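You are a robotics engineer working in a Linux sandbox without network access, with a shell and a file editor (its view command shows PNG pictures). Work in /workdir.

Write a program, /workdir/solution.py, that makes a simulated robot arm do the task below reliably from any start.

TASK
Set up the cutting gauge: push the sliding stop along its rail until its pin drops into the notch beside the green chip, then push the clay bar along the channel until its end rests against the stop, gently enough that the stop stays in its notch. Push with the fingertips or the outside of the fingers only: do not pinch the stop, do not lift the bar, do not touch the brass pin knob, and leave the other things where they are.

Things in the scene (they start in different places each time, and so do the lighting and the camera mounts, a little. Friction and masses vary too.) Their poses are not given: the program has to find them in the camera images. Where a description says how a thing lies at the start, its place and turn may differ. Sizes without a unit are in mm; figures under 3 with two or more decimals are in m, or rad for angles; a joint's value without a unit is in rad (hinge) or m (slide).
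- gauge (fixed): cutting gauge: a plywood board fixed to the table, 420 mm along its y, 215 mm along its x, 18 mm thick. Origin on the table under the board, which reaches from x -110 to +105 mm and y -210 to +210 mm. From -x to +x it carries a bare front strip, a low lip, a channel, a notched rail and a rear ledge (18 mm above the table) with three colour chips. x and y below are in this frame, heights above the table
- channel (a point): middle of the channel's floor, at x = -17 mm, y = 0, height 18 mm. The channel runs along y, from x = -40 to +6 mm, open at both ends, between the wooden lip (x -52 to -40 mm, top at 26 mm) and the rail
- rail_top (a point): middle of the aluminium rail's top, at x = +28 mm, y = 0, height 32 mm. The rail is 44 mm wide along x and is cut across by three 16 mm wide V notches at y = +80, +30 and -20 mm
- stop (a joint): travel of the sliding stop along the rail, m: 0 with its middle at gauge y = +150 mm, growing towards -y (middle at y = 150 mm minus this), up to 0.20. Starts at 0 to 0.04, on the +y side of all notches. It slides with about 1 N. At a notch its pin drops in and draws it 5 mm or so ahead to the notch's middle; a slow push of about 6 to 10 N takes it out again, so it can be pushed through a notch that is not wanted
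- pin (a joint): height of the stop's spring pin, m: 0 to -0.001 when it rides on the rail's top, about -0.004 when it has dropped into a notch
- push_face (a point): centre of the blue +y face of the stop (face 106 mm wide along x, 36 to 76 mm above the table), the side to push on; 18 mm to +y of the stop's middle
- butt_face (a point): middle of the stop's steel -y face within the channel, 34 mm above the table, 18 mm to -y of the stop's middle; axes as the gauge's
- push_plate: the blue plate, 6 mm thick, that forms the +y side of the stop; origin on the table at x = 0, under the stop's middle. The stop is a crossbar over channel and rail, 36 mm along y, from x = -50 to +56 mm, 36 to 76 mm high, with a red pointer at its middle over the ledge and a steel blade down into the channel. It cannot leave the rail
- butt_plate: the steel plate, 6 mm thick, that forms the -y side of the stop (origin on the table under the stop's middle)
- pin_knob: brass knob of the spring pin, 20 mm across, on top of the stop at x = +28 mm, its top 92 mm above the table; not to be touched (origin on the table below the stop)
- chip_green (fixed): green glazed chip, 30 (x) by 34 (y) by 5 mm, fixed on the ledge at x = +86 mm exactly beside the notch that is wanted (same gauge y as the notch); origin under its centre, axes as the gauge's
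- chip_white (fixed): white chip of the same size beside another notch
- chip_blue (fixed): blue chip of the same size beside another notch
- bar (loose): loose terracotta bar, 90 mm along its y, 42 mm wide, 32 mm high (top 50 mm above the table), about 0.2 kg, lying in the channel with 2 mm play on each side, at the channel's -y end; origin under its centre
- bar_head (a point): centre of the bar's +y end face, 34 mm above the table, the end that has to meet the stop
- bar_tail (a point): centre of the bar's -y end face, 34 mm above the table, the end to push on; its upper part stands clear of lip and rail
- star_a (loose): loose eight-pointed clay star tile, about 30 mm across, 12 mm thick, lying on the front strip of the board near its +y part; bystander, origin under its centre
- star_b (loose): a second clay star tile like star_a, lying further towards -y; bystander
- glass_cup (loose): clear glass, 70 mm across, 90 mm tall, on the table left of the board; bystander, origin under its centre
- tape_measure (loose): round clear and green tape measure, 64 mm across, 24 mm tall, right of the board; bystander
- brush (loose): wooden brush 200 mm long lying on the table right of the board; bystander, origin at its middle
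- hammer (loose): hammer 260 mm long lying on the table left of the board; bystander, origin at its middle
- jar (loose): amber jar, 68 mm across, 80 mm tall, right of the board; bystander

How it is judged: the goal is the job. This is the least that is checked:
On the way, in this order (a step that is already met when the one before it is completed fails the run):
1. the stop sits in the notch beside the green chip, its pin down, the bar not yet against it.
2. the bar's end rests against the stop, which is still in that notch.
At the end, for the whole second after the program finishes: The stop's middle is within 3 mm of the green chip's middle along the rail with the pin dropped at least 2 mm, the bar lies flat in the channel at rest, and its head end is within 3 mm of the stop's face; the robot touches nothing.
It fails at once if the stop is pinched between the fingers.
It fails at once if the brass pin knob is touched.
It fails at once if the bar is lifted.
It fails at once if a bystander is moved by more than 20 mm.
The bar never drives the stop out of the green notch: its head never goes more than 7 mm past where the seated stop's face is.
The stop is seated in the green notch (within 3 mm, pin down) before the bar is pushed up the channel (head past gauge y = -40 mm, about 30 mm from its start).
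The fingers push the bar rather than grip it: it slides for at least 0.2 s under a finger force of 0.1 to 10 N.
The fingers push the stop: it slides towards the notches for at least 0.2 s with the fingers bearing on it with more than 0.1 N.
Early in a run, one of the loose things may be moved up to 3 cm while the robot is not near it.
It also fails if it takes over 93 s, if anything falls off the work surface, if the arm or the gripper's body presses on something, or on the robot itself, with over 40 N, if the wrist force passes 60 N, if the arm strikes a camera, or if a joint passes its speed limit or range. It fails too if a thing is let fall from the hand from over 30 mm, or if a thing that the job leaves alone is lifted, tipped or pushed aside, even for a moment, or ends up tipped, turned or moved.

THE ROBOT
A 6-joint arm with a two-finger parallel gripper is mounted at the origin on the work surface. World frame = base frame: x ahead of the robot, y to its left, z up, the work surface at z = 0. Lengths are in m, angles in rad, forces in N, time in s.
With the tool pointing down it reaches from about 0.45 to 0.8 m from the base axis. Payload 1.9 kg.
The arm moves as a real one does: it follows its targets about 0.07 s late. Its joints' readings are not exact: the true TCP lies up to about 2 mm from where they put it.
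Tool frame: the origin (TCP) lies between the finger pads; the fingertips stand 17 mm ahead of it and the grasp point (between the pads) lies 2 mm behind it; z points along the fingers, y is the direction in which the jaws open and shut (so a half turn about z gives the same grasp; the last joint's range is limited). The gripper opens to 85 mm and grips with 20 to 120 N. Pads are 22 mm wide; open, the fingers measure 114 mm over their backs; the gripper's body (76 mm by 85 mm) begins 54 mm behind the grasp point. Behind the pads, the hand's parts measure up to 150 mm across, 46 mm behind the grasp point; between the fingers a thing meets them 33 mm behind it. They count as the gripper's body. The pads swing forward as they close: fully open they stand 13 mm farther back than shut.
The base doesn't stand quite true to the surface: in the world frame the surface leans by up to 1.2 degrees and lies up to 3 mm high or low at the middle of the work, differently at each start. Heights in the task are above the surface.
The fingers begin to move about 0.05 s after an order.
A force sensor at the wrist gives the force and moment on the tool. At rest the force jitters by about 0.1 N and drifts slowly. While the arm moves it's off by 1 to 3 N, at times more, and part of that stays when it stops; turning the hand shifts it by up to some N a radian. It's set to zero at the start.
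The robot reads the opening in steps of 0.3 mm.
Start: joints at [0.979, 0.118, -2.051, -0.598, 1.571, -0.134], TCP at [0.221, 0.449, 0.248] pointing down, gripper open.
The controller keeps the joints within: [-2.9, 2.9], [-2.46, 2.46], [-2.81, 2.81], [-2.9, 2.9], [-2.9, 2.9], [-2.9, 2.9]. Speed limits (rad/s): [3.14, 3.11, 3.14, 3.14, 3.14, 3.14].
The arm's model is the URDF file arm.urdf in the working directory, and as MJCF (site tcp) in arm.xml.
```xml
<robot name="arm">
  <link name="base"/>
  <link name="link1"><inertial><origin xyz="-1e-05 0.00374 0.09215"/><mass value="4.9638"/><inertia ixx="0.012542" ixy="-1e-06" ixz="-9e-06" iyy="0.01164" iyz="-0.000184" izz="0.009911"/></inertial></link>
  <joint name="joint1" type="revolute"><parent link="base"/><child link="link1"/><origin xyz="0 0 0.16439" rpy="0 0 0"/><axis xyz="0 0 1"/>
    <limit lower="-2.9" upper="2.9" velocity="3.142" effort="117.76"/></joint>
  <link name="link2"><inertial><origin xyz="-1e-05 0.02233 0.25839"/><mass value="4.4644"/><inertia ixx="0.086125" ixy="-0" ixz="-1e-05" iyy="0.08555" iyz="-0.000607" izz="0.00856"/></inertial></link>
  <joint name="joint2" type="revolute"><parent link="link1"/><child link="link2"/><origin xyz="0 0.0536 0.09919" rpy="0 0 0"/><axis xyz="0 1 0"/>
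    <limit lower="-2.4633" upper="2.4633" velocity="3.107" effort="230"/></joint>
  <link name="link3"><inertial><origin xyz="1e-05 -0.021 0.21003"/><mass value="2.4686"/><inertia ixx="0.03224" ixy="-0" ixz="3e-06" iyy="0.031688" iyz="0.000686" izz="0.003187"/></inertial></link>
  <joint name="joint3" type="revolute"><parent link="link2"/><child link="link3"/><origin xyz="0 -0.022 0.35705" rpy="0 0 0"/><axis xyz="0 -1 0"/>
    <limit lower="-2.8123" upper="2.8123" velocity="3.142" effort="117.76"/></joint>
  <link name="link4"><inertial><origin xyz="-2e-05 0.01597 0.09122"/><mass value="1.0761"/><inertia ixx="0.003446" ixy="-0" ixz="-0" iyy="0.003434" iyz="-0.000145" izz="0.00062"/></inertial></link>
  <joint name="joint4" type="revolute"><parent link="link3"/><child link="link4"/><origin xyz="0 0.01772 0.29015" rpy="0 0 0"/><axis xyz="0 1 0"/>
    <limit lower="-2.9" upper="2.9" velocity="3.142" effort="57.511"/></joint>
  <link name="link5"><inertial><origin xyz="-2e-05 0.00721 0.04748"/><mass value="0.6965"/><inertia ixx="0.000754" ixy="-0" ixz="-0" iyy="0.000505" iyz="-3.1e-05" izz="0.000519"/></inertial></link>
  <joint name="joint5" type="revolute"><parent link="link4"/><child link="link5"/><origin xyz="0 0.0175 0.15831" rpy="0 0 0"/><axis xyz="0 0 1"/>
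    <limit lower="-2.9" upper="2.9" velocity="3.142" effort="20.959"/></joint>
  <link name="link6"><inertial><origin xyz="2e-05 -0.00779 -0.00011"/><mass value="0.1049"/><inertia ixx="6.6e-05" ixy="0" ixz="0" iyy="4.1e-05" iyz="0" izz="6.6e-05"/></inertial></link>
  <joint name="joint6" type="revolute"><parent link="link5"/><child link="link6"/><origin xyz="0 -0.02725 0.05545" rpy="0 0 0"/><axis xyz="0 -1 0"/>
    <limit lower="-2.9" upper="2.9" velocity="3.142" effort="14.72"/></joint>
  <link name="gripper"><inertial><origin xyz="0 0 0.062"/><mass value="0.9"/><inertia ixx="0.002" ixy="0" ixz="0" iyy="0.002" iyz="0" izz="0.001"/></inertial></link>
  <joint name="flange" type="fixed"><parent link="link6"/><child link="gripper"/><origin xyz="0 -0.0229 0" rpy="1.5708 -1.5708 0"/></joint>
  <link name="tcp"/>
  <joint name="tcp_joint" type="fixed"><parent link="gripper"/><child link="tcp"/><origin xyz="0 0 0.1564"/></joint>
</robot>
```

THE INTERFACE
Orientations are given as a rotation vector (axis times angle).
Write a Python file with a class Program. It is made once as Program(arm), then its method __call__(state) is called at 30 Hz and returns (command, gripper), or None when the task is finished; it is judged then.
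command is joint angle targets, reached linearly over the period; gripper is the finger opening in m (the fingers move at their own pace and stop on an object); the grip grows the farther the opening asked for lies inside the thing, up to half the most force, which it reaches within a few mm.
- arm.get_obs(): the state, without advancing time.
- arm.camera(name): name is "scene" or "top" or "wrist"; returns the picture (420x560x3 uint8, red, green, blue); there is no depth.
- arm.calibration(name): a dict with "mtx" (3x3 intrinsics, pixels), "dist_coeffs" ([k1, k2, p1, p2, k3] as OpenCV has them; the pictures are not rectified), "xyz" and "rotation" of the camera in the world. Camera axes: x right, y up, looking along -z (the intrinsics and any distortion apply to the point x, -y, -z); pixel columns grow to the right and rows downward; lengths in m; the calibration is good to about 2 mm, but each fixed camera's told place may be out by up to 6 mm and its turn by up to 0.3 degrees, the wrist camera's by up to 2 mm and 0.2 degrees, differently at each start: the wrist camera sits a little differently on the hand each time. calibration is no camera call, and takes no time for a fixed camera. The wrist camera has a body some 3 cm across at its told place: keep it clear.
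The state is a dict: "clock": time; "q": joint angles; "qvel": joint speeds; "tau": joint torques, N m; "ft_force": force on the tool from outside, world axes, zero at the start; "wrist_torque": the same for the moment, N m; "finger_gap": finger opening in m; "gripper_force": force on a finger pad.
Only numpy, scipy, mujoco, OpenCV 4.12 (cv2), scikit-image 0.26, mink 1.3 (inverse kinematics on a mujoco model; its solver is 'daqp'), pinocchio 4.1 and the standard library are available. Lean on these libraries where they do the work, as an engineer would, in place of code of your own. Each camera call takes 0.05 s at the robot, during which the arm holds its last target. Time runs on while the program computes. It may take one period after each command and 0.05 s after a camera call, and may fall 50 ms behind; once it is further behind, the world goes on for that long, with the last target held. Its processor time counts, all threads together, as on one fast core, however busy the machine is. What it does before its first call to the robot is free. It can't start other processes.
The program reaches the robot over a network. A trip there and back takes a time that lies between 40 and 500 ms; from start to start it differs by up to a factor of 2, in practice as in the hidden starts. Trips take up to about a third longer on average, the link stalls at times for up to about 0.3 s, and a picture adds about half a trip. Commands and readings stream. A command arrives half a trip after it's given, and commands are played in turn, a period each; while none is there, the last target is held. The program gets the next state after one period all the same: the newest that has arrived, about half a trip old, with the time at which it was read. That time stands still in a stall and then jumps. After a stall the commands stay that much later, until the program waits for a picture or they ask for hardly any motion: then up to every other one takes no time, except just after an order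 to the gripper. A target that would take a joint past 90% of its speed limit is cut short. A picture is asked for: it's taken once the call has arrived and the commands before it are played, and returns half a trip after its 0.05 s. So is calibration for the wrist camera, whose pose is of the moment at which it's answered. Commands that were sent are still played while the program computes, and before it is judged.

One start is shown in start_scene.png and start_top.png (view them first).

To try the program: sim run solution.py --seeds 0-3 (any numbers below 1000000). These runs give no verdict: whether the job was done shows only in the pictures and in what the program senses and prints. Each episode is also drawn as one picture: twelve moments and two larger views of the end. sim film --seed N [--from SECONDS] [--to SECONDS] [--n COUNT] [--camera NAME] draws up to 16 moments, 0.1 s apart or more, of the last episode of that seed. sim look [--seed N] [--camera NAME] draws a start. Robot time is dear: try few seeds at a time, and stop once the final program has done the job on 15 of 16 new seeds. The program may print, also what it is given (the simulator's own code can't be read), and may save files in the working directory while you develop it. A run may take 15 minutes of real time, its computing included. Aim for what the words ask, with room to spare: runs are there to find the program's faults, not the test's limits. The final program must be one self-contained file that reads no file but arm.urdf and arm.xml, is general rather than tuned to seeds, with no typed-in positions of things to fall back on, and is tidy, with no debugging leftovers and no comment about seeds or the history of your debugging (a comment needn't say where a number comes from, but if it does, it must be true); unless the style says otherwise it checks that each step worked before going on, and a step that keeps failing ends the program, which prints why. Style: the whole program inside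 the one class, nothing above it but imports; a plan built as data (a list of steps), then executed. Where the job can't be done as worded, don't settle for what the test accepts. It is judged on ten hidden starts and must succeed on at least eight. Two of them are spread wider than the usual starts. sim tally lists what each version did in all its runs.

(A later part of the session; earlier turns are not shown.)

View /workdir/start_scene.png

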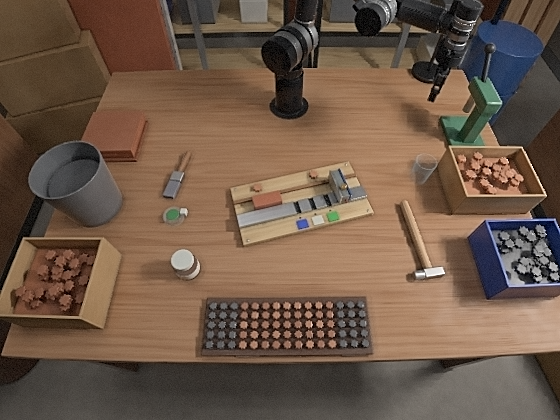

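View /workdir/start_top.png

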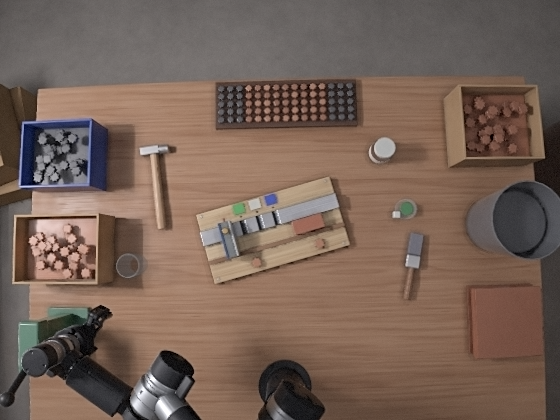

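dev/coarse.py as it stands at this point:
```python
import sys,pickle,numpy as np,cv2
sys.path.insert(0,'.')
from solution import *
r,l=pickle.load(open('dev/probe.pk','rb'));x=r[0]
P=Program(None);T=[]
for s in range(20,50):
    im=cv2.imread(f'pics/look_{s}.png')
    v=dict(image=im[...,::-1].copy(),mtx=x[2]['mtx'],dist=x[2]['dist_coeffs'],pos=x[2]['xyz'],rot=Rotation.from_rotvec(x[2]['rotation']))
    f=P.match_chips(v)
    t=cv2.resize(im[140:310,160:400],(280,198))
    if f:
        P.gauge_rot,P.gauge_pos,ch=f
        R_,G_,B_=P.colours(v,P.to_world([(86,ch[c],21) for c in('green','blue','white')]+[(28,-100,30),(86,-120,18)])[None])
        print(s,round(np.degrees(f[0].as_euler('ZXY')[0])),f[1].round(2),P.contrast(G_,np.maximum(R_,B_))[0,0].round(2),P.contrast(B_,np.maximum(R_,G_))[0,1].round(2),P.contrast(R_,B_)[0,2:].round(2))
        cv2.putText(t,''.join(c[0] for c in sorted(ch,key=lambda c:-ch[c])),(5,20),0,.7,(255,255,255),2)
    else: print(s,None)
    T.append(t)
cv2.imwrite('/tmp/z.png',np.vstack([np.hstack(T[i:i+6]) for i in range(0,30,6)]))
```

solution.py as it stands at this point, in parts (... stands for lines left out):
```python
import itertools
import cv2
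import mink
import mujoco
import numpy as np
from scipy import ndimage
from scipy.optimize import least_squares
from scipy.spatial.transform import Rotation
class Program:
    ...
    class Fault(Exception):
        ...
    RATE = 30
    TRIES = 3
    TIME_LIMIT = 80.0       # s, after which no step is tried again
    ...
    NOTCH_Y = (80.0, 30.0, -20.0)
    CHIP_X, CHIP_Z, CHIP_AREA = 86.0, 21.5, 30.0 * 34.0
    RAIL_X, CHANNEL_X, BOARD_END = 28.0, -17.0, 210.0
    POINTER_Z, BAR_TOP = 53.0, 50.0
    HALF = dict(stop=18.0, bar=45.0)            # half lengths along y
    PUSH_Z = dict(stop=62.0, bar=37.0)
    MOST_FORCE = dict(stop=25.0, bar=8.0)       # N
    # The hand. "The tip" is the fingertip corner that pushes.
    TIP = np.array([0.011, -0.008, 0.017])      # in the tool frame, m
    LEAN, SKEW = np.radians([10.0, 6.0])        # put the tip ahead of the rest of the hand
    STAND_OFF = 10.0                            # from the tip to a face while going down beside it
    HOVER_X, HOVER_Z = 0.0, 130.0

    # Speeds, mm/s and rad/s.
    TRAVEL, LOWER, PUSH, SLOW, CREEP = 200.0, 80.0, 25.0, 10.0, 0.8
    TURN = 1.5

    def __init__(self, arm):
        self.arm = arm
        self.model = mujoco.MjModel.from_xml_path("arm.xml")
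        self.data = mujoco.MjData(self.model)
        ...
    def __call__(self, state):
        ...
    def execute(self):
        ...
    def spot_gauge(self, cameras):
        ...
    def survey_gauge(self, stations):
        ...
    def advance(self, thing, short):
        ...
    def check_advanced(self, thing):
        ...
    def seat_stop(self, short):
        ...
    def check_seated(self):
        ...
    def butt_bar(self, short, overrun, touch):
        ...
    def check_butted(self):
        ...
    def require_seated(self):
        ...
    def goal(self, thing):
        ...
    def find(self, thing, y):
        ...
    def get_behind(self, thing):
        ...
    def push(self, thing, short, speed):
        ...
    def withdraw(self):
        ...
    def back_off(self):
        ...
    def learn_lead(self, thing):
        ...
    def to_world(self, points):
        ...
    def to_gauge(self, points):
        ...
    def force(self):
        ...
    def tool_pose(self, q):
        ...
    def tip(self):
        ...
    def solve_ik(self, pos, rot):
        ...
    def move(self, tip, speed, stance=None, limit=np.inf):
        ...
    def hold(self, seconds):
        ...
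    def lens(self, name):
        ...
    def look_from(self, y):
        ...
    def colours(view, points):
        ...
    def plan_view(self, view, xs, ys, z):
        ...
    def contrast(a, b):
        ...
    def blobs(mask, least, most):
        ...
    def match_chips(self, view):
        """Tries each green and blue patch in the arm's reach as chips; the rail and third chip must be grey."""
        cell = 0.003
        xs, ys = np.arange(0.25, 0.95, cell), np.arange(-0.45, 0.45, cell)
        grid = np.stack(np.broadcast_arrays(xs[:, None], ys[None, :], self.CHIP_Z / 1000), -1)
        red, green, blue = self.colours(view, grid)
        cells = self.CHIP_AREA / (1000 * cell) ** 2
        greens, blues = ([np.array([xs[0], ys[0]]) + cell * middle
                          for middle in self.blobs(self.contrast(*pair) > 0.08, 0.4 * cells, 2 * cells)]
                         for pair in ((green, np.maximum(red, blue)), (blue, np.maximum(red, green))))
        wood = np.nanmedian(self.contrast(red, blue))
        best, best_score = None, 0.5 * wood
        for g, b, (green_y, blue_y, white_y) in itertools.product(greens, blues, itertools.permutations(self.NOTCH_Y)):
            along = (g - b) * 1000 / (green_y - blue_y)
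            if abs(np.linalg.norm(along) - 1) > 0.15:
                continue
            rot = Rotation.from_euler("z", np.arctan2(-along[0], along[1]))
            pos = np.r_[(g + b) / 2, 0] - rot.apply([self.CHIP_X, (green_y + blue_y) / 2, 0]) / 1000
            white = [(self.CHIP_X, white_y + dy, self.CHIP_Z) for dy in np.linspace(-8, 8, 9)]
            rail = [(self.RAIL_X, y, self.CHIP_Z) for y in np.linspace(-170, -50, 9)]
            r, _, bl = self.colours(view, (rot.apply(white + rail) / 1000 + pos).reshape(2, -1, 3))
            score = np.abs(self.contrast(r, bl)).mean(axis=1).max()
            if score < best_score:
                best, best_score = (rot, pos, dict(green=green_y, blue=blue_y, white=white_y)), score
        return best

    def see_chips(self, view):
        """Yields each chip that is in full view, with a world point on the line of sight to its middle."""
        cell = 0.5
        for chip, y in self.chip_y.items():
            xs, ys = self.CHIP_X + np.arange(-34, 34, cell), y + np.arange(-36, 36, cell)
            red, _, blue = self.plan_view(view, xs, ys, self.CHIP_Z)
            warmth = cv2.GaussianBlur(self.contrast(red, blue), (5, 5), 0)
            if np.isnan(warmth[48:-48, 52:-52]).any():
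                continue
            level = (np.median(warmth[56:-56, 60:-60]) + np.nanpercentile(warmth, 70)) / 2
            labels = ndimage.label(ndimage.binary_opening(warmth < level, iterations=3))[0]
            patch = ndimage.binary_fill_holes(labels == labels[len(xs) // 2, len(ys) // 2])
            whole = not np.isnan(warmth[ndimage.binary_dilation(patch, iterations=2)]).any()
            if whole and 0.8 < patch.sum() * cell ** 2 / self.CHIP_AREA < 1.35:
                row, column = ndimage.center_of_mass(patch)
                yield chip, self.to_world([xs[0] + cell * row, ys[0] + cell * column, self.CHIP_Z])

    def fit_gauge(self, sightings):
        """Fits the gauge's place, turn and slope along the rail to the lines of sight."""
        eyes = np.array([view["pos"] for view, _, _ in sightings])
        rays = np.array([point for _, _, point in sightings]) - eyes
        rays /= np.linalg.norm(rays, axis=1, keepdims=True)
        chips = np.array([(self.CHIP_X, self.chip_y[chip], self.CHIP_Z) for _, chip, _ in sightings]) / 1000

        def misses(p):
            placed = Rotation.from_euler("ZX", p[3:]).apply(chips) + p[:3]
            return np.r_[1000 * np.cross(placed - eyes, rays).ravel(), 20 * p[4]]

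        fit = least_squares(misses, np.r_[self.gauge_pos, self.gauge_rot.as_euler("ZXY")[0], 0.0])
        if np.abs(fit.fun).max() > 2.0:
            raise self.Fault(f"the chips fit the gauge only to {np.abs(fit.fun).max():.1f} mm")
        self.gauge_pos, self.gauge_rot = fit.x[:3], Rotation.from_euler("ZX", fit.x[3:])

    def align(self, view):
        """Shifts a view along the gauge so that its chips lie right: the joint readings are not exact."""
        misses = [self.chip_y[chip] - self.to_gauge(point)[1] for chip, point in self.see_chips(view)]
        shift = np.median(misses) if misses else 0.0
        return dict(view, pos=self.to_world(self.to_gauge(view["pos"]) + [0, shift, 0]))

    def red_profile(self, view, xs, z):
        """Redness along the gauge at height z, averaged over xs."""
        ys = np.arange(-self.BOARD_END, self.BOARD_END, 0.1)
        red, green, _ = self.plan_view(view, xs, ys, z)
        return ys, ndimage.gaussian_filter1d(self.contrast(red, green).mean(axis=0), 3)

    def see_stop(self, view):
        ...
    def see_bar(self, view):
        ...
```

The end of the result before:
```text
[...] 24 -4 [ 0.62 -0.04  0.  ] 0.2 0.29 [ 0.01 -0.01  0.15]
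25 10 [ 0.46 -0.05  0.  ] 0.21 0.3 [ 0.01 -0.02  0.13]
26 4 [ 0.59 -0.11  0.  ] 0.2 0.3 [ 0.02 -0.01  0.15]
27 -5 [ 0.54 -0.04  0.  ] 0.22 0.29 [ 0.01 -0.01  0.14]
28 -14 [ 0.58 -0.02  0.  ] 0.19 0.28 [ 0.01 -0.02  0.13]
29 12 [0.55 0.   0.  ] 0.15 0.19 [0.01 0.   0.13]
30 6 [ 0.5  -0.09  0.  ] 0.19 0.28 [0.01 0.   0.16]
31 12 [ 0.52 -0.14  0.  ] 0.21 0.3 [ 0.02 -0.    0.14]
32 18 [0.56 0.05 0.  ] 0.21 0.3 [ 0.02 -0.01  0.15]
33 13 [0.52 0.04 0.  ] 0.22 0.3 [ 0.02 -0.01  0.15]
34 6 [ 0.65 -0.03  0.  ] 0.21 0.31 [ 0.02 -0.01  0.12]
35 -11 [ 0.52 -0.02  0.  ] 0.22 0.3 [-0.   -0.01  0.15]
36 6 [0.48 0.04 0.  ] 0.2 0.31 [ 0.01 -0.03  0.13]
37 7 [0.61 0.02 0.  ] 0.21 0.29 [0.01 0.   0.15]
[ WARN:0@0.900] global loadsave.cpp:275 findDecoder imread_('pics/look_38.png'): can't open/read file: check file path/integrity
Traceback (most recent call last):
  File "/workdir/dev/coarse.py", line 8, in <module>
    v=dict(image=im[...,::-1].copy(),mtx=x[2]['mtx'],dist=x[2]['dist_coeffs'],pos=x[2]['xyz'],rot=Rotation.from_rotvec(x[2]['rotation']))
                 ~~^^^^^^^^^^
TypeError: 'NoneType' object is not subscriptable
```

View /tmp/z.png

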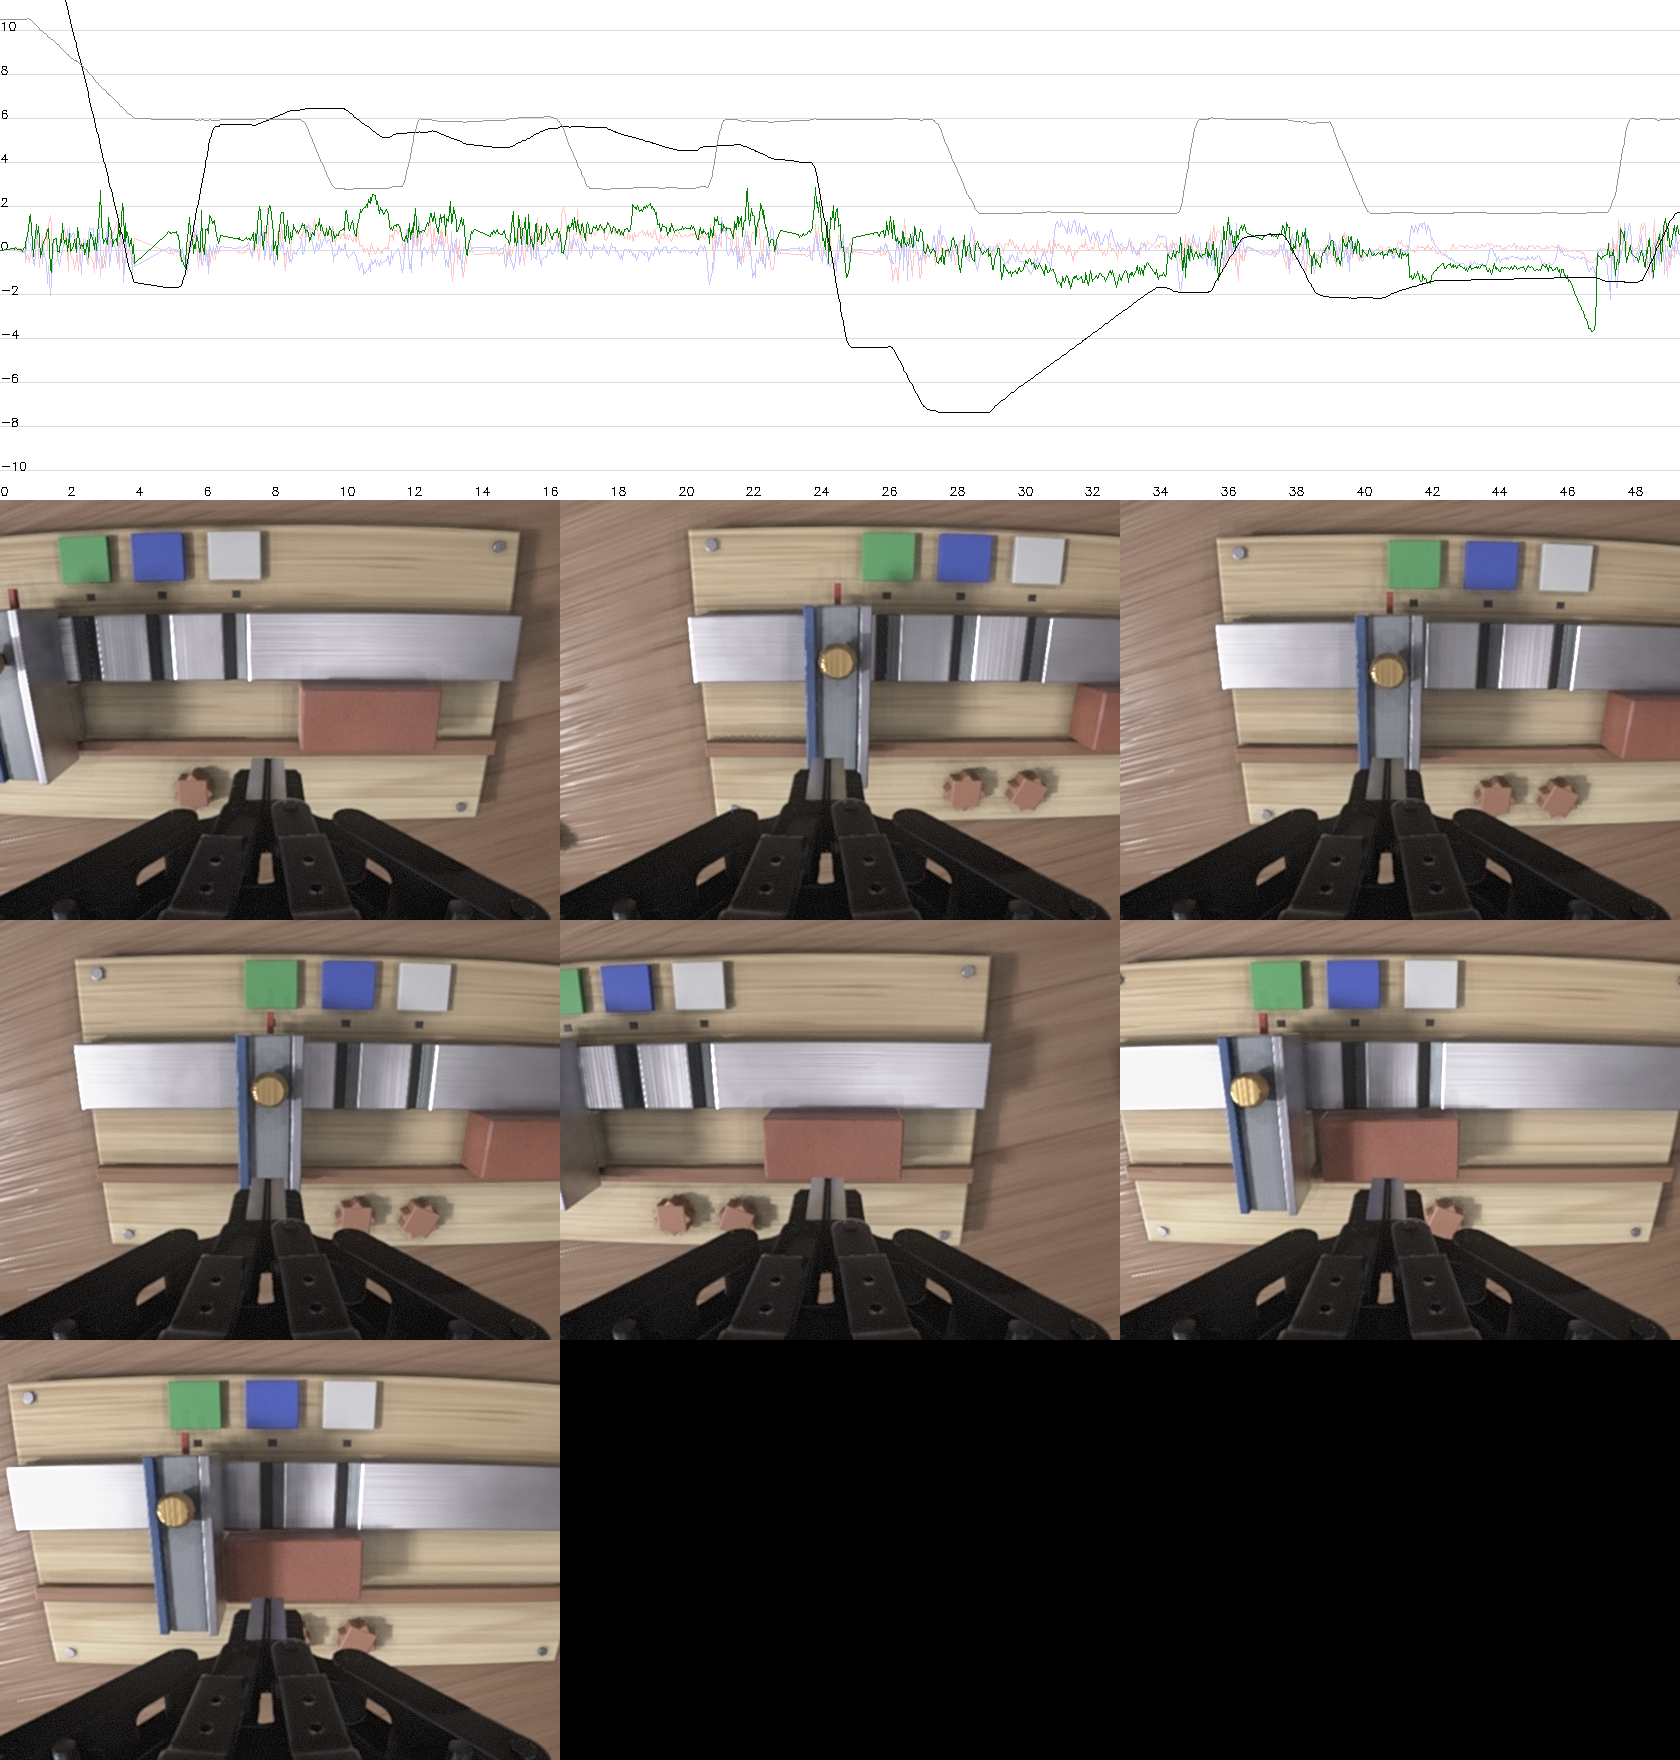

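```bash
cd /workdir; ls pics; sim look --seed 38 --camera top; sed -i 's/range(20,50)/range(20,38)/; s/range(0,30,6)/range(0,18,6)/' dev/coarse.py; python dev/coarse.py >/dev/null
```

View /tmp/z.png

```text
film_1_2.png
film_2_3.png
film_3_4.png
look_1.png
look_10.png
look_11.png
look_12.png
look_13.png
look_14.png
look_15.png
look_16.png
look_17.png
look_18.png
look_19.png
look_2.png
look_20.png
look_21.png
look_22.png
look_23.png
look_24.png
look_25.png
look_26.png
look_27.png
look_28.png
look_29.png
look_3.png
look_30.png
look_31.png
look_32.png
look_33.png
look_34.png
look_35.png
look_36.png
look_37.png
look_4.png
look_5.png
look_6.png
look_7.png
look_8.png
look_9.png
picture: /workdir/pics/look_38.png
```

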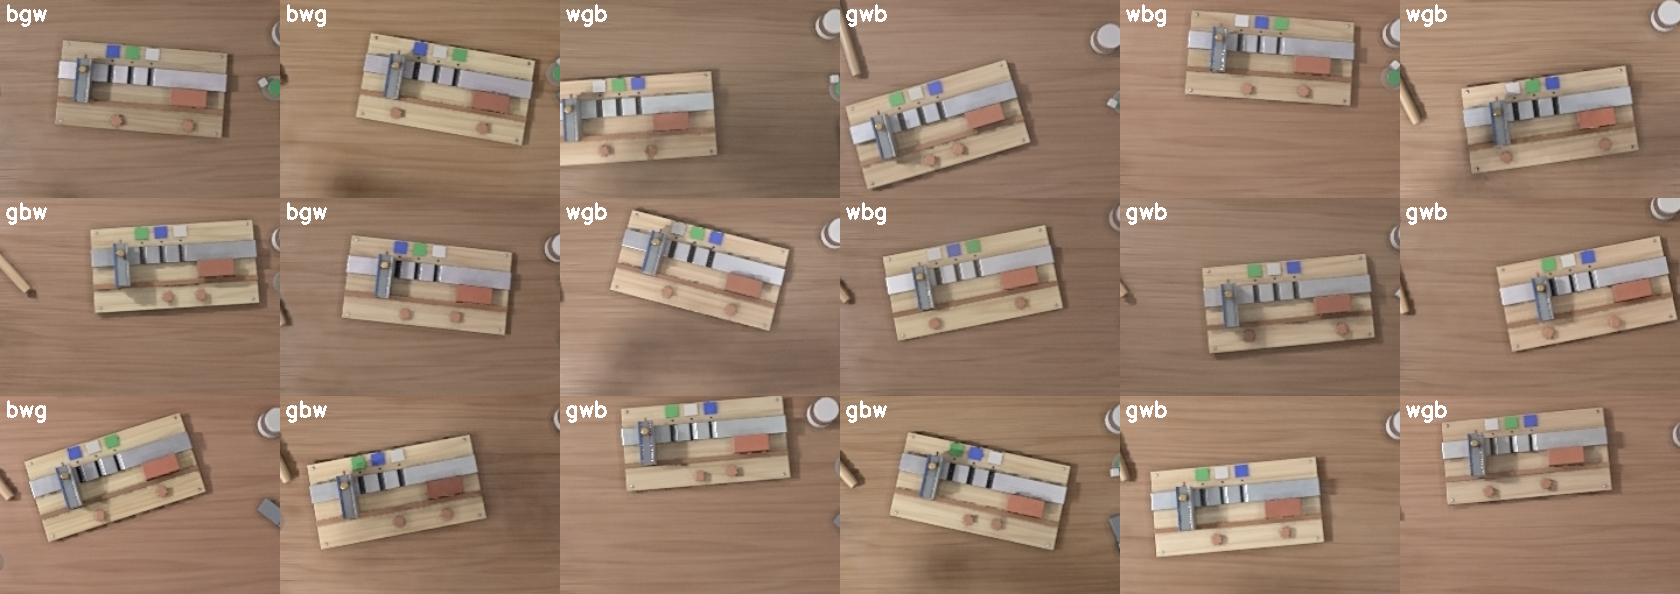

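```bash
cd /workdir; sed -i 's/self.contrast(\*pair) > 0.08/self.contrast(*pair) > 0.06/' solution.py; sed -i 's/range(20,38)/range(2,38)/; s/range(0,18,6)/range(0,36,6)/' dev/coarse.py; python dev/coarse.py | grep -c None; cat solution.py dev/tail.py > dev/dbg.py; sim run dev/dbg.py --seeds 41,46,35,44
```

```text
0
seed 41: ran (50.81 s)
  peaks (forces smoothed over 0.04 s; joint_speed as a share of its limit): {'wrist_N': 8.63, 'joint_speed': 0.58}
  printed:
    coarse (array([0.1884, 0.    , 0.    ]), array([0.5192, 0.0085, 0.    ]), {'green': -20.0, 'blue': 30.0, 'white': 80.0})
    fine 6 [ 0.1914 -0.0094  0.    ] [0.5284 0.0067 0.0021]
    6.5 stop 120.05 hand 125.25
    18.4 stop -4.60 hand 3.00
    27.5 stop -19.90 hand -12.00
    stop seen +0.1 mm from the middle of the green notch
    29.2 bar -160.70 -68.80 len 91.90 0.09999968753230795
    37.1 bar -139.10 -48.50 len 90.60 -138.00000029816763
    48.8 bar -129.00 -32.20 len 96.80 -126.80384658914979
    48.8 stop -19.65 hand -70.00
    stop seen +0.3 mm from the middle of the green notch
    bar seen +1.3 mm from the stop
    done
    saved 5284_67 {('stop', -1): np.float64(-17.59999973662037), ('bar', 1): np.float64(43.900000298163604)} maxq [0.98 0.72 2.39 1.36 1.71 2.13]
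seed 46: ran (52.89 s)
  peaks (forces smoothed over 0.04 s; joint_speed as a share of its limit): {'wrist_N': 3.41, 'joint_speed': 0.58}
  printed:
    coarse (array([0.0726, 0.    , 0.    ]), array([ 0.6132, -0.0257,  0.    ]), {'green': 80.0, 'blue': -20.0, 'white': 30.0})
    fine 6 [ 0.0712 -0.004   0.    ] [ 0.6184 -0.0225 -0.0007]
    6.7 stop 146.40 hand 119.67
    15.8 stop 95.60 hand 103.00
    24.9 stop 80.55 hand 88.00
    stop seen +0.5 mm from the middle of the green notch
    27.0 bar -159.60 -69.50 len 90.10 99.90000017870618
    38.9 bar -38.60 51.90 len 90.50 -38.00000022387338
    51.0 bar -28.30 67.50 len 95.80 -26.95769261599735
    51.0 stop 80.55 hand 30.00
    stop seen +0.5 mm from the middle of the green notch
    bar seen +0.8 mm from the stop
    done
    saved 6184_-224 {('stop', -1): np.float64(-17.40000015867362), ('bar', 1): np.float64(44.400000223863636)} maxq [0.98 0.85 2.3  1.05 1.73 2.01]
seed 35: ran (51.23 s)
  peaks (forces smoothed over 0.04 s; joint_speed as a share of its limit): {'wrist_N': 5.08, 'joint_speed': 0.55}
  printed:
    coarse (array([0.2726, 0.    , 0.    ]), array([0.448 , 0.1052, 0.    ]), {'green': 80.0, 'blue': -20.0, 'white': 30.0})
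    fine 6 [0.2636 0.0124 0.    ] [ 4.481e-01  1.045e-01 -2.000e-04]
    6.1 stop 127.10 hand 125.28
    14.3 stop 95.60 hand 103.00
    23.6 stop 80.10 hand 88.00
    stop seen +0.1 mm from the middle of the green notch
    25.9 bar -165.20 -75.00 len 90.20 99.90000055542869
    38.0 bar -39.30 52.00 len 91.30 -38.00000024254727
    49.1 bar -29.30 66.30 len 95.60 -27.216272525645298
    49.1 stop 80.30 hand 30.00
    stop seen +0.3 mm from the middle of the green notch
    bar seen +1.6 mm from the stop
    done
    saved 4481_1045 {('stop', -1): np.float64(-17.4000004846404), ('bar', 1): np.float64(43.70000024253757)} maxq [0.98 0.63 2.43 1.38 1.75 2.11]
seed 44: ran (48.86 s)
  peaks (forces smoothed over 0.04 s; joint_speed as a share of its limit): {'wrist_N': 8.27, 'joint_speed': 0.55}
  printed:
    coarse (array([0.2792, 0.    , 0.    ]), array([0.5611, 0.0545, 0.    ]), {'green': -20.0, 'blue': 80.0, 'white': 30.0})
    fine 6 [ 0.2746 -0.0199  0.    ] [ 0.5595  0.0566 -0.0011]
    6.1 stop 114.30 hand 117.88
    17.6 stop -2.80 hand 3.00
    26.7 stop -20.15 hand -12.00
    stop seen -0.2 mm from the middle of the green notch
    28.2 bar -163.10 -72.20 len 90.90 -1.7000002862511001
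    36.0 bar -137.60 -47.60 len 90.00 -138.00000027458972
    47.1 bar -128.70 -33.70 len 95.00 -128.57011874460233
    47.1 stop -20.00 hand -70.00
    stop seen -0.0 mm from the middle of the green notch
    bar seen +0.7 mm from the stop
    done
    saved 5594_566 {('stop', -1): np.float64(-15.799999758642494), ('bar', 1): np.float64(45.40000027458305)} maxq [0.98 0.78 2.29 1.28 1.7  2.1 ]
seed 35 drawn, picture: /workdir/pics/film_7_35.png
seed 41 drawn, picture: /workdir/pics/film_7_41.png
seed 44 drawn, picture: /workdir/pics/film_7_44.png
seed 46 drawn, picture: /workdir/pics/film_7_46.png
4 run
```

```bash
cd /workdir; cat > dev/gap.py <<'E'
import sys,pickle,numpy as np,cv2,glob
sys.path.insert(0,'.')
from solution import *
rows=[]
for n in sys.argv[1:]:
    L,V,rot,pos,ch=pickle.load(open('dev/log_%s.pk'%n,'rb'))
    P=Program(None);P.gauge_rot,P.gauge_pos,P.chip_y=rot,pos,ch
    v=P.align(V[-1]);g=ch['green'];ys=np.arange(g+25,g-125,-.125);xs=np.arange(12,-44,-.125)
    im=np.nan_to_num(np.dstack(P.plan_view(v,xs,ys,50.)[::-1])).astype(np.uint8)
    for y in (g-18,g-108): 
        c=int((g+25-y)*8);im[::6,c]=(0,255,0)
    pl=np.full((im.shape[0],480,3),255,np.uint8)
    k=np.where(L[:,3]<38)[0][-1];S=L[k-190:k+12]
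    for f in range(7): cv2.line(pl,(0,400-f*60),(480,400-f*60),(220,)*3)
    cv2.polylines(pl,[np.c_[np.arange(len(S))*2.35,400+S[:,8]*60].astype(np.int32)],0,(0,130,0))
    cv2.polylines(pl,[np.c_[np.arange(len(S))*2.35,400+S[:,9]*60].astype(np.int32)],0,(255,130,0))
    rows.append(np.hstack([im,pl]))
    y,r=P.red_profile(v,np.arange(-24.,-6,2),50.);print(np.nanpercentile(r,(35,90)).round(3),np.interp(g-108+np.arange(-6,7,1.),y,r).round(3),'cpu',L[:,10].max().round(3))
cv2.imwrite('/tmp/z.png',np.vstack(rows))
E
python dev/gap.py 5284_67 6184_-224 4481_1045 5594_566
```

View /tmp/z.png

```text
[0.046 0.178] [0.055 0.056 0.058 0.063 0.08  0.115 0.153 0.158 0.166 0.175 0.177 0.176
 0.176] cpu 0.068
[0.046 0.179] [0.053 0.054 0.055 0.057 0.065 0.087 0.128 0.156 0.158 0.169 0.173 0.175
 0.177] cpu 0.047
[0.056 0.174] [0.063 0.064 0.067 0.074 0.093 0.127 0.154 0.157 0.164 0.172 0.173 0.173
 0.175] cpu 0.066
[0.044 0.188] [0.049 0.049 0.05  0.054 0.068 0.104 0.155 0.169 0.175 0.185 0.187 0.188
 0.189] cpu 0.059
```

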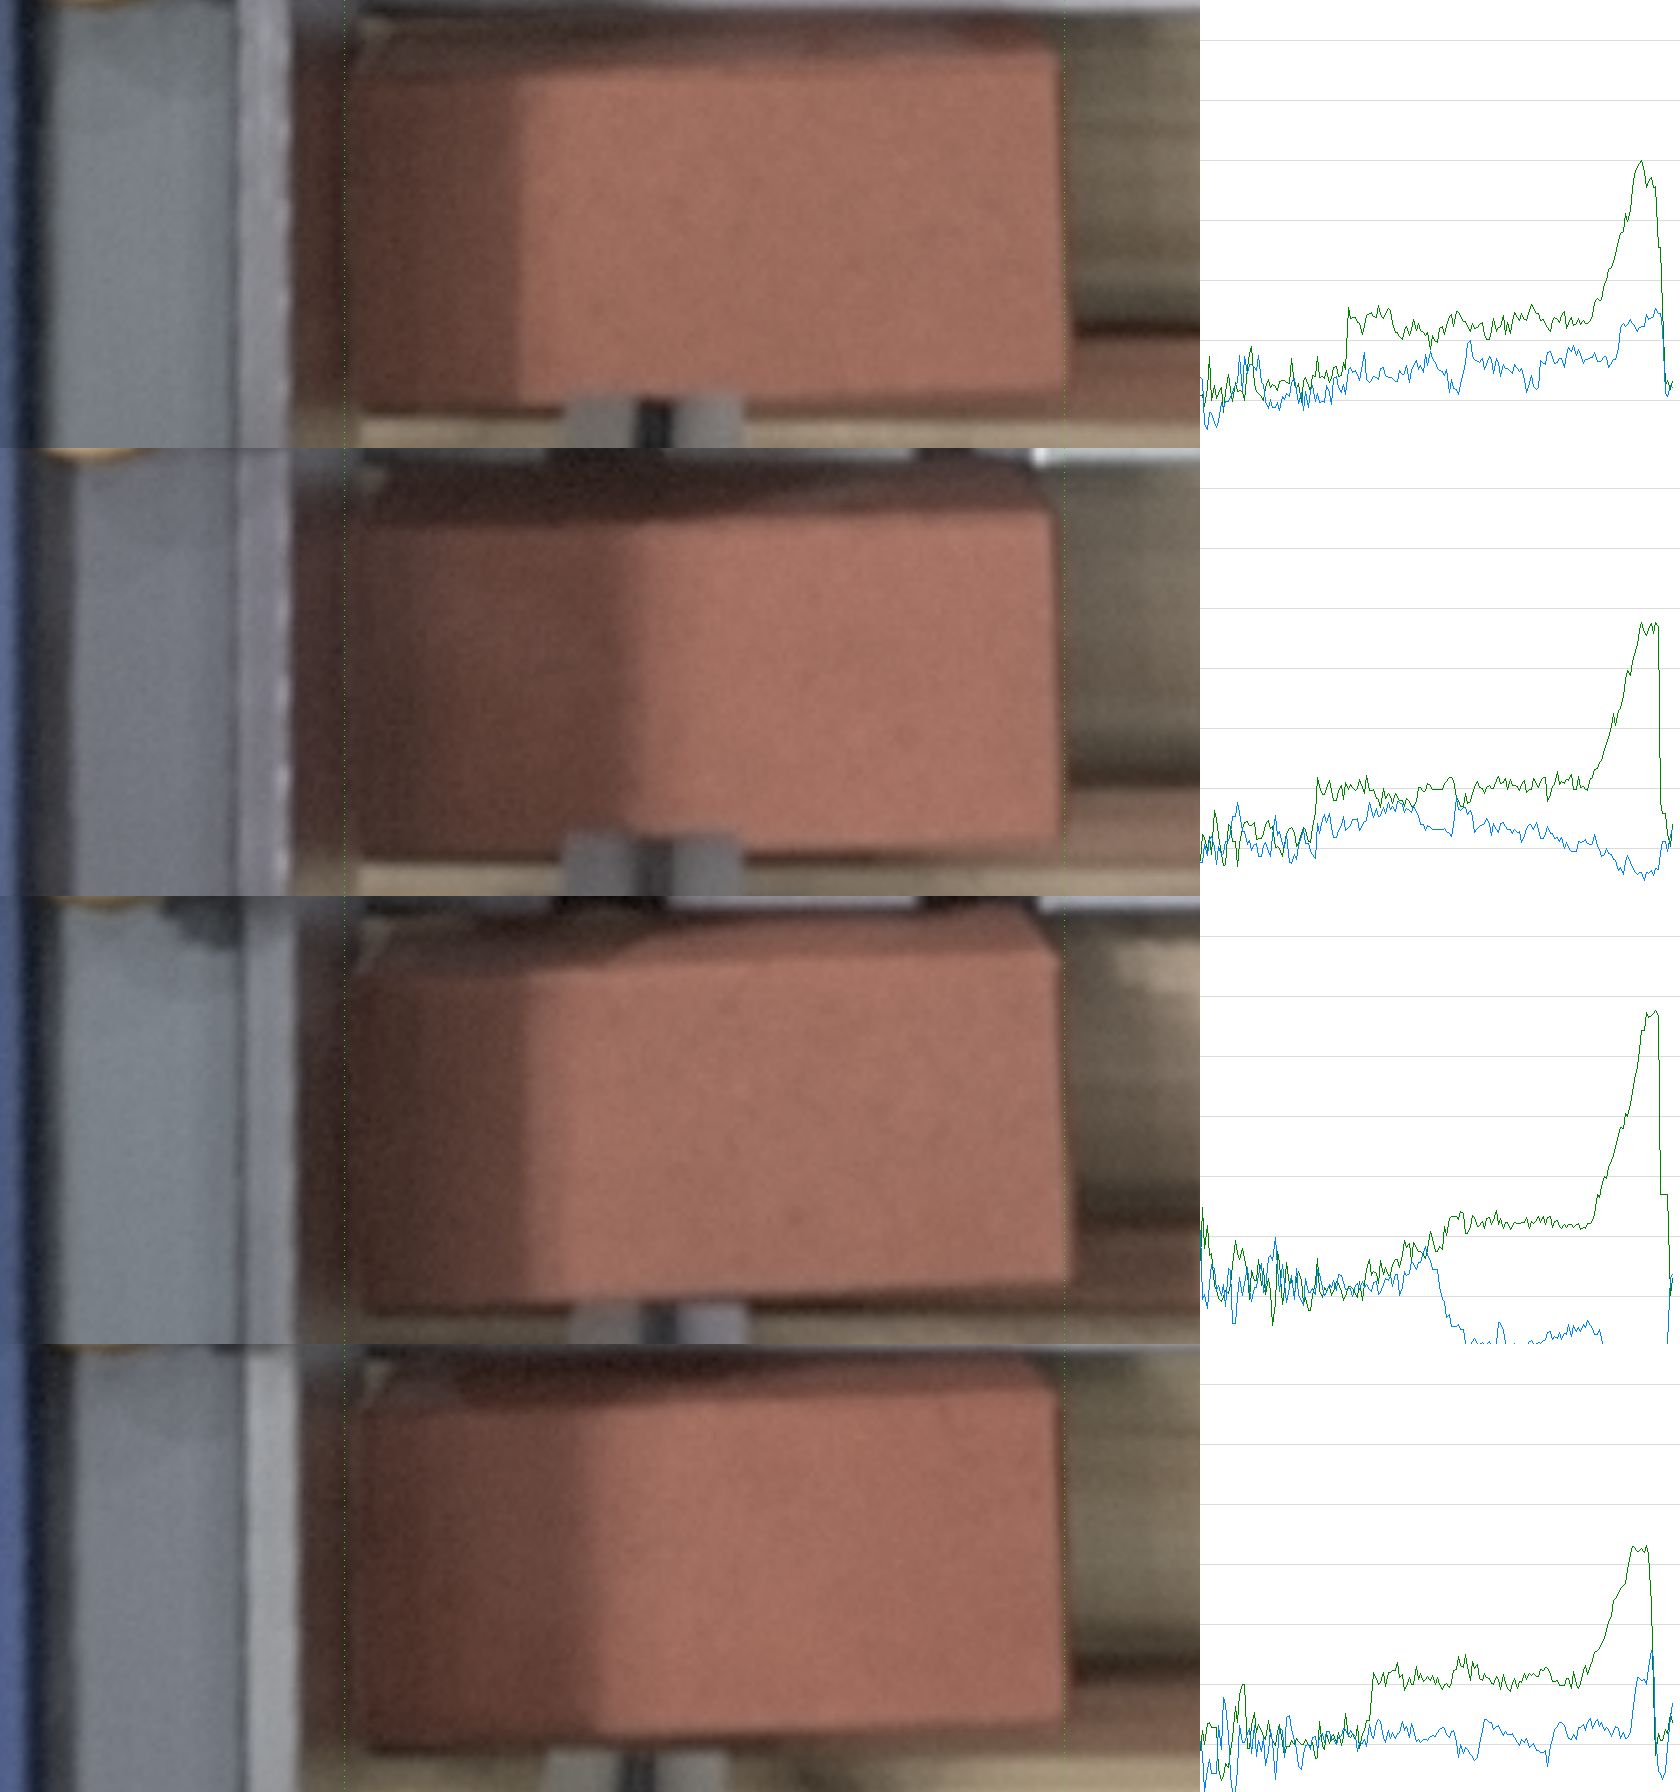

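```bash
cd /workdir; python - <<'E'
s=open('solution.py').read()
a=s.index('    def see_chips'); b=s.index('    def fit_gauge')
s=s[:a]+'''    def see_chips(self, view):
        """Yields each chip that is in full view, with a world point on the line of sight to its middle."""
        cell = 0.5
        offsets = np.arange(-44.0, 44.0, cell)
        cells = self.CHIP_AREA / cell ** 2
        for chip, y in self.chip_y.items():
            red, _, blue = self.plan_view(view, self.CHIP_X + offsets, y + offsets, self.CHIP_Z)
            warmth = cv2.GaussianBlur(self.contrast(red, blue), (5, 5), 0)
            if np.isnan(warmth).mean() > 0.7:
                continue
            wood = np.nanpercentile(warmth, 75)
            middles = self.blobs(ndimage.binary_opening(warmth < wood / 2, iterations=4), 0.7 * cells, 1.6 * cells)
            middles = [m for m in middles if np.abs(offsets[0] + cell * m).max() < 24.0]
            if not middles:
                continue
            # The chip's outline lies half way between its own colour and the wood's.
            row, column = middles[0].astype(int)
            level = (np.median(warmth[row - 12:row + 12, column - 12:column + 12]) + wood) / 2
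            labels = ndimage.label(ndimage.binary_opening(warmth < level, iterations=4))[0]
            patch = ndimage.binary_fill_holes(labels == labels[row, column])
            whole = not np.isnan(warmth[ndimage.binary_dilation(patch, iterations=2)]).any()
            if whole and 0.8 < patch.sum() / cells < 1.35:
                dx, dy = offsets[0] + cell * np.array(ndimage.center_of_mass(patch))
                yield chip, self.to_world([self.CHIP_X + dx, y + dy, self.CHIP_Z])

'''+s[b:]
a=s.index('    def red_profile')
s=s[:a]+'''    def profile(self, view, xs, z):
        """Red and green along the gauge at height z, averaged over xs."""
        ys = np.arange(-self.BOARD_END, self.BOARD_END, 0.1)
        red, green, _ = (ndimage.gaussian_filter1d(c.mean(axis=0), 4) for c in self.plan_view(view, xs, ys, z))
        return ys, red, green

    def see_stop(self, view):
        """The y of the stop's red pointer."""
        ys, red, green = self.profile(view, np.arange(61.0, 67.0, 1.0), self.POINTER_Z)
        redness = self.contrast(red, green)
        peak, ledge = np.nanargmax(redness), np.nanmedian(redness)
        labels = ndimage.label(redness > (redness[peak] + ledge) / 2)[0]
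        span = ys[labels == labels[peak]]
        if redness[peak] - ledge < 0.05 or not 1.0 < np.ptp(span) < 8.0:
            raise self.Fault("the stop's pointer is not in view")
        return span.mean()

    def see_bar(self, view):
        """The y of the bar's tail and head."""
        ys, red, green = self.profile(view, np.arange(-24.0, -6.0, 1.0), self.BAR_TOP)
        redness = self.contrast(red, green)
        floor, clay = np.nanpercentile(redness, (35, 90))
        labels, count = ndimage.label(redness > (floor + clay) / 2)
        if count == 0 or clay - floor < 0.04:
            raise self.Fault("the bar is not in view")
        span = ys[labels == 1 + np.argmax(np.bincount(labels)[1:])]
        # Redness spills into shadows, so each end is put at the steepest change of colour nearby.
        slope = np.nan_to_num(np.gradient(red - green))
        return tuple(ys[np.argmax(np.where(np.abs(ys - end) < 2.5, sign * slope, -np.inf))]
                     for end, sign in ((span[0], 1), (span[-1], -1)))
'''
s=s.replace("25.0, 10.0, 0.8","25.0, 10.0, 0.6").replace("touch=1.2","touch=1.0")
open('solution.py','w').write(s)
E
cat > dev/off2.py <<'E'
import sys,pickle,numpy as np,cv2,glob,time
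sys.path.insert(0,'.')
from solution import *
rng=np.random.default_rng(0)
for n in sorted(glob.glob('dev/log_*.pk')):
    L,V,rot,pos,ch=pickle.load(open(n,'rb'))
    P=Program(None);P.chip_y=ch;cnt=[];err=0
    for k in range(12):
        P.gauge_rot=Rotation.from_euler('z',rot.as_euler('ZXY')[0]+rng.uniform(-.03,.03));P.gauge_pos=pos+[*rng.choice([-.015,.015],2),rng.uniform(-.004,.004)]
        S=[(v,c,p) for v in V[1:3] for c,p in P.see_chips(v)];cnt.append(len(S));P.fit_gauge(S);err=max(err,abs(P.gauge_pos-pos).max()*1e3)
    P.gauge_rot,P.gauge_pos=rot,pos
    t=time.time();W=[P.align(v) for v in V[-3:]];B=[P.see_bar(v) for v in W];t=(time.time()-t)/3
    print(n,cnt,round(err,2),'len',[round(float(b[1]-b[0]),1) for b in B],'gap',round(P.see_stop(W[-1])-108-B[-1][0],2),round(P.see_stop(W[-1])-ch['green'],2),round(t,3))
# reach and joint speeds over a wide spread of gauge poses
q0=np.array([0.979, 0.118, -2.051, -0.598, 1.571, -0.134]);mq=0;mv=0
for x,y,a in itertools.product((.38,.68),(-.2,.2),(-.55,.55)):
    P=Program(None);P.q=q0.copy();P.state=dict(ft_force=[0,0,0]);P.gauge_rot=Rotation.from_euler('z',a);P.gauge_pos=np.array([x,y,0]);P.chip_y=dict(green=-20.);Q=[]
    look=lambda y:P.move((0,y,130),200,stance=Rotation.identity())
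    try:
        Q+=look(-45);Q+=look(115)
        for th,st in(('stop',150),('bar',-145)):
            P.seen[th]=st;Q+=P.advance(th,10);Q+=look(P.tip()[1])
    except P.Fault as e: print(e)
    Q=np.array(Q);print(x,y,a,abs(Q).max(0).round(2),(abs(np.diff(Q,axis=0)).max()*30).round(2))
E
python dev/off2.py
```

```text
dev/log_4481_1045.pk [6, 6, 6, 6, 6, 6, 6, 6, 6, 6, 6, 6] 0.17 len [89.6, 89.2, 96.1] gap 0.45 0.25 0.049
dev/log_5238_-283.pk [6, 6, 6, 6, 6, 6, 6, 6, 6, 6, 6, 6] 0.26 len [89.8, 89.3, 95.0] gap 0.4 0.6 0.044
dev/log_5284_67.pk [6, 6, 6, 6, 6, 6, 6, 6, 6, 6, 6, 6] 0.21 len [90.1, 89.5, 96.8] gap 0.6 0.4 0.043
dev/log_5354_-1044.pk [6, 6, 6, 6, 6, 6, 6, 6, 6, 6, 6, 6] 0.09 len [88.2, 87.7, 92.4] gap -1.1 -0.5 0.056
dev/log_5594_566.pk [6, 6, 6, 6, 6, 6, 6, 6, 6, 6, 6, 6] 0.25 len [89.3, 88.6, 95.4] gap 0.05 -0.05 0.049
dev/log_6184_-224.pk [6, 6, 6, 6, 6, 6, 6, 6, 6, 6, 6, 6] 0.19 len [89.9, 89.3, 96.1] gap -0.05 0.55 0.047
0.38 -0.2 -0.55 [1.18 0.59 2.73 1.51 1.72 2.11] 1.91
the place is out of the arm's reach
0.38 -0.2 0.55 [0.98 0.3  2.81 1.27 1.58 1.25] 1.49
the place is out of the arm's reach
0.38 0.2 -0.55 [0.98 0.7  2.8  1.41 1.61 2.83] 1.87
0.38 0.2 0.55 [0.98 0.6  2.59 1.59 1.71 2.19] 1.89
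0.68 -0.2 -0.55 [0.98 1.05 2.36 0.89 1.74 2.16] 1.69
the place is out of the arm's reach
0.68 -0.2 0.55 [0.98 1.3  2.31 1.37 1.66 2.17] 4.24
the place is out of the arm's reach
0.68 0.2 -0.55 [0.98 1.33 2.12 0.79 1.57 2.2 ] 3.04
0.68 0.2 0.55 [0.98 1.16 2.09 0.94 1.72 2.13] 1.65
```

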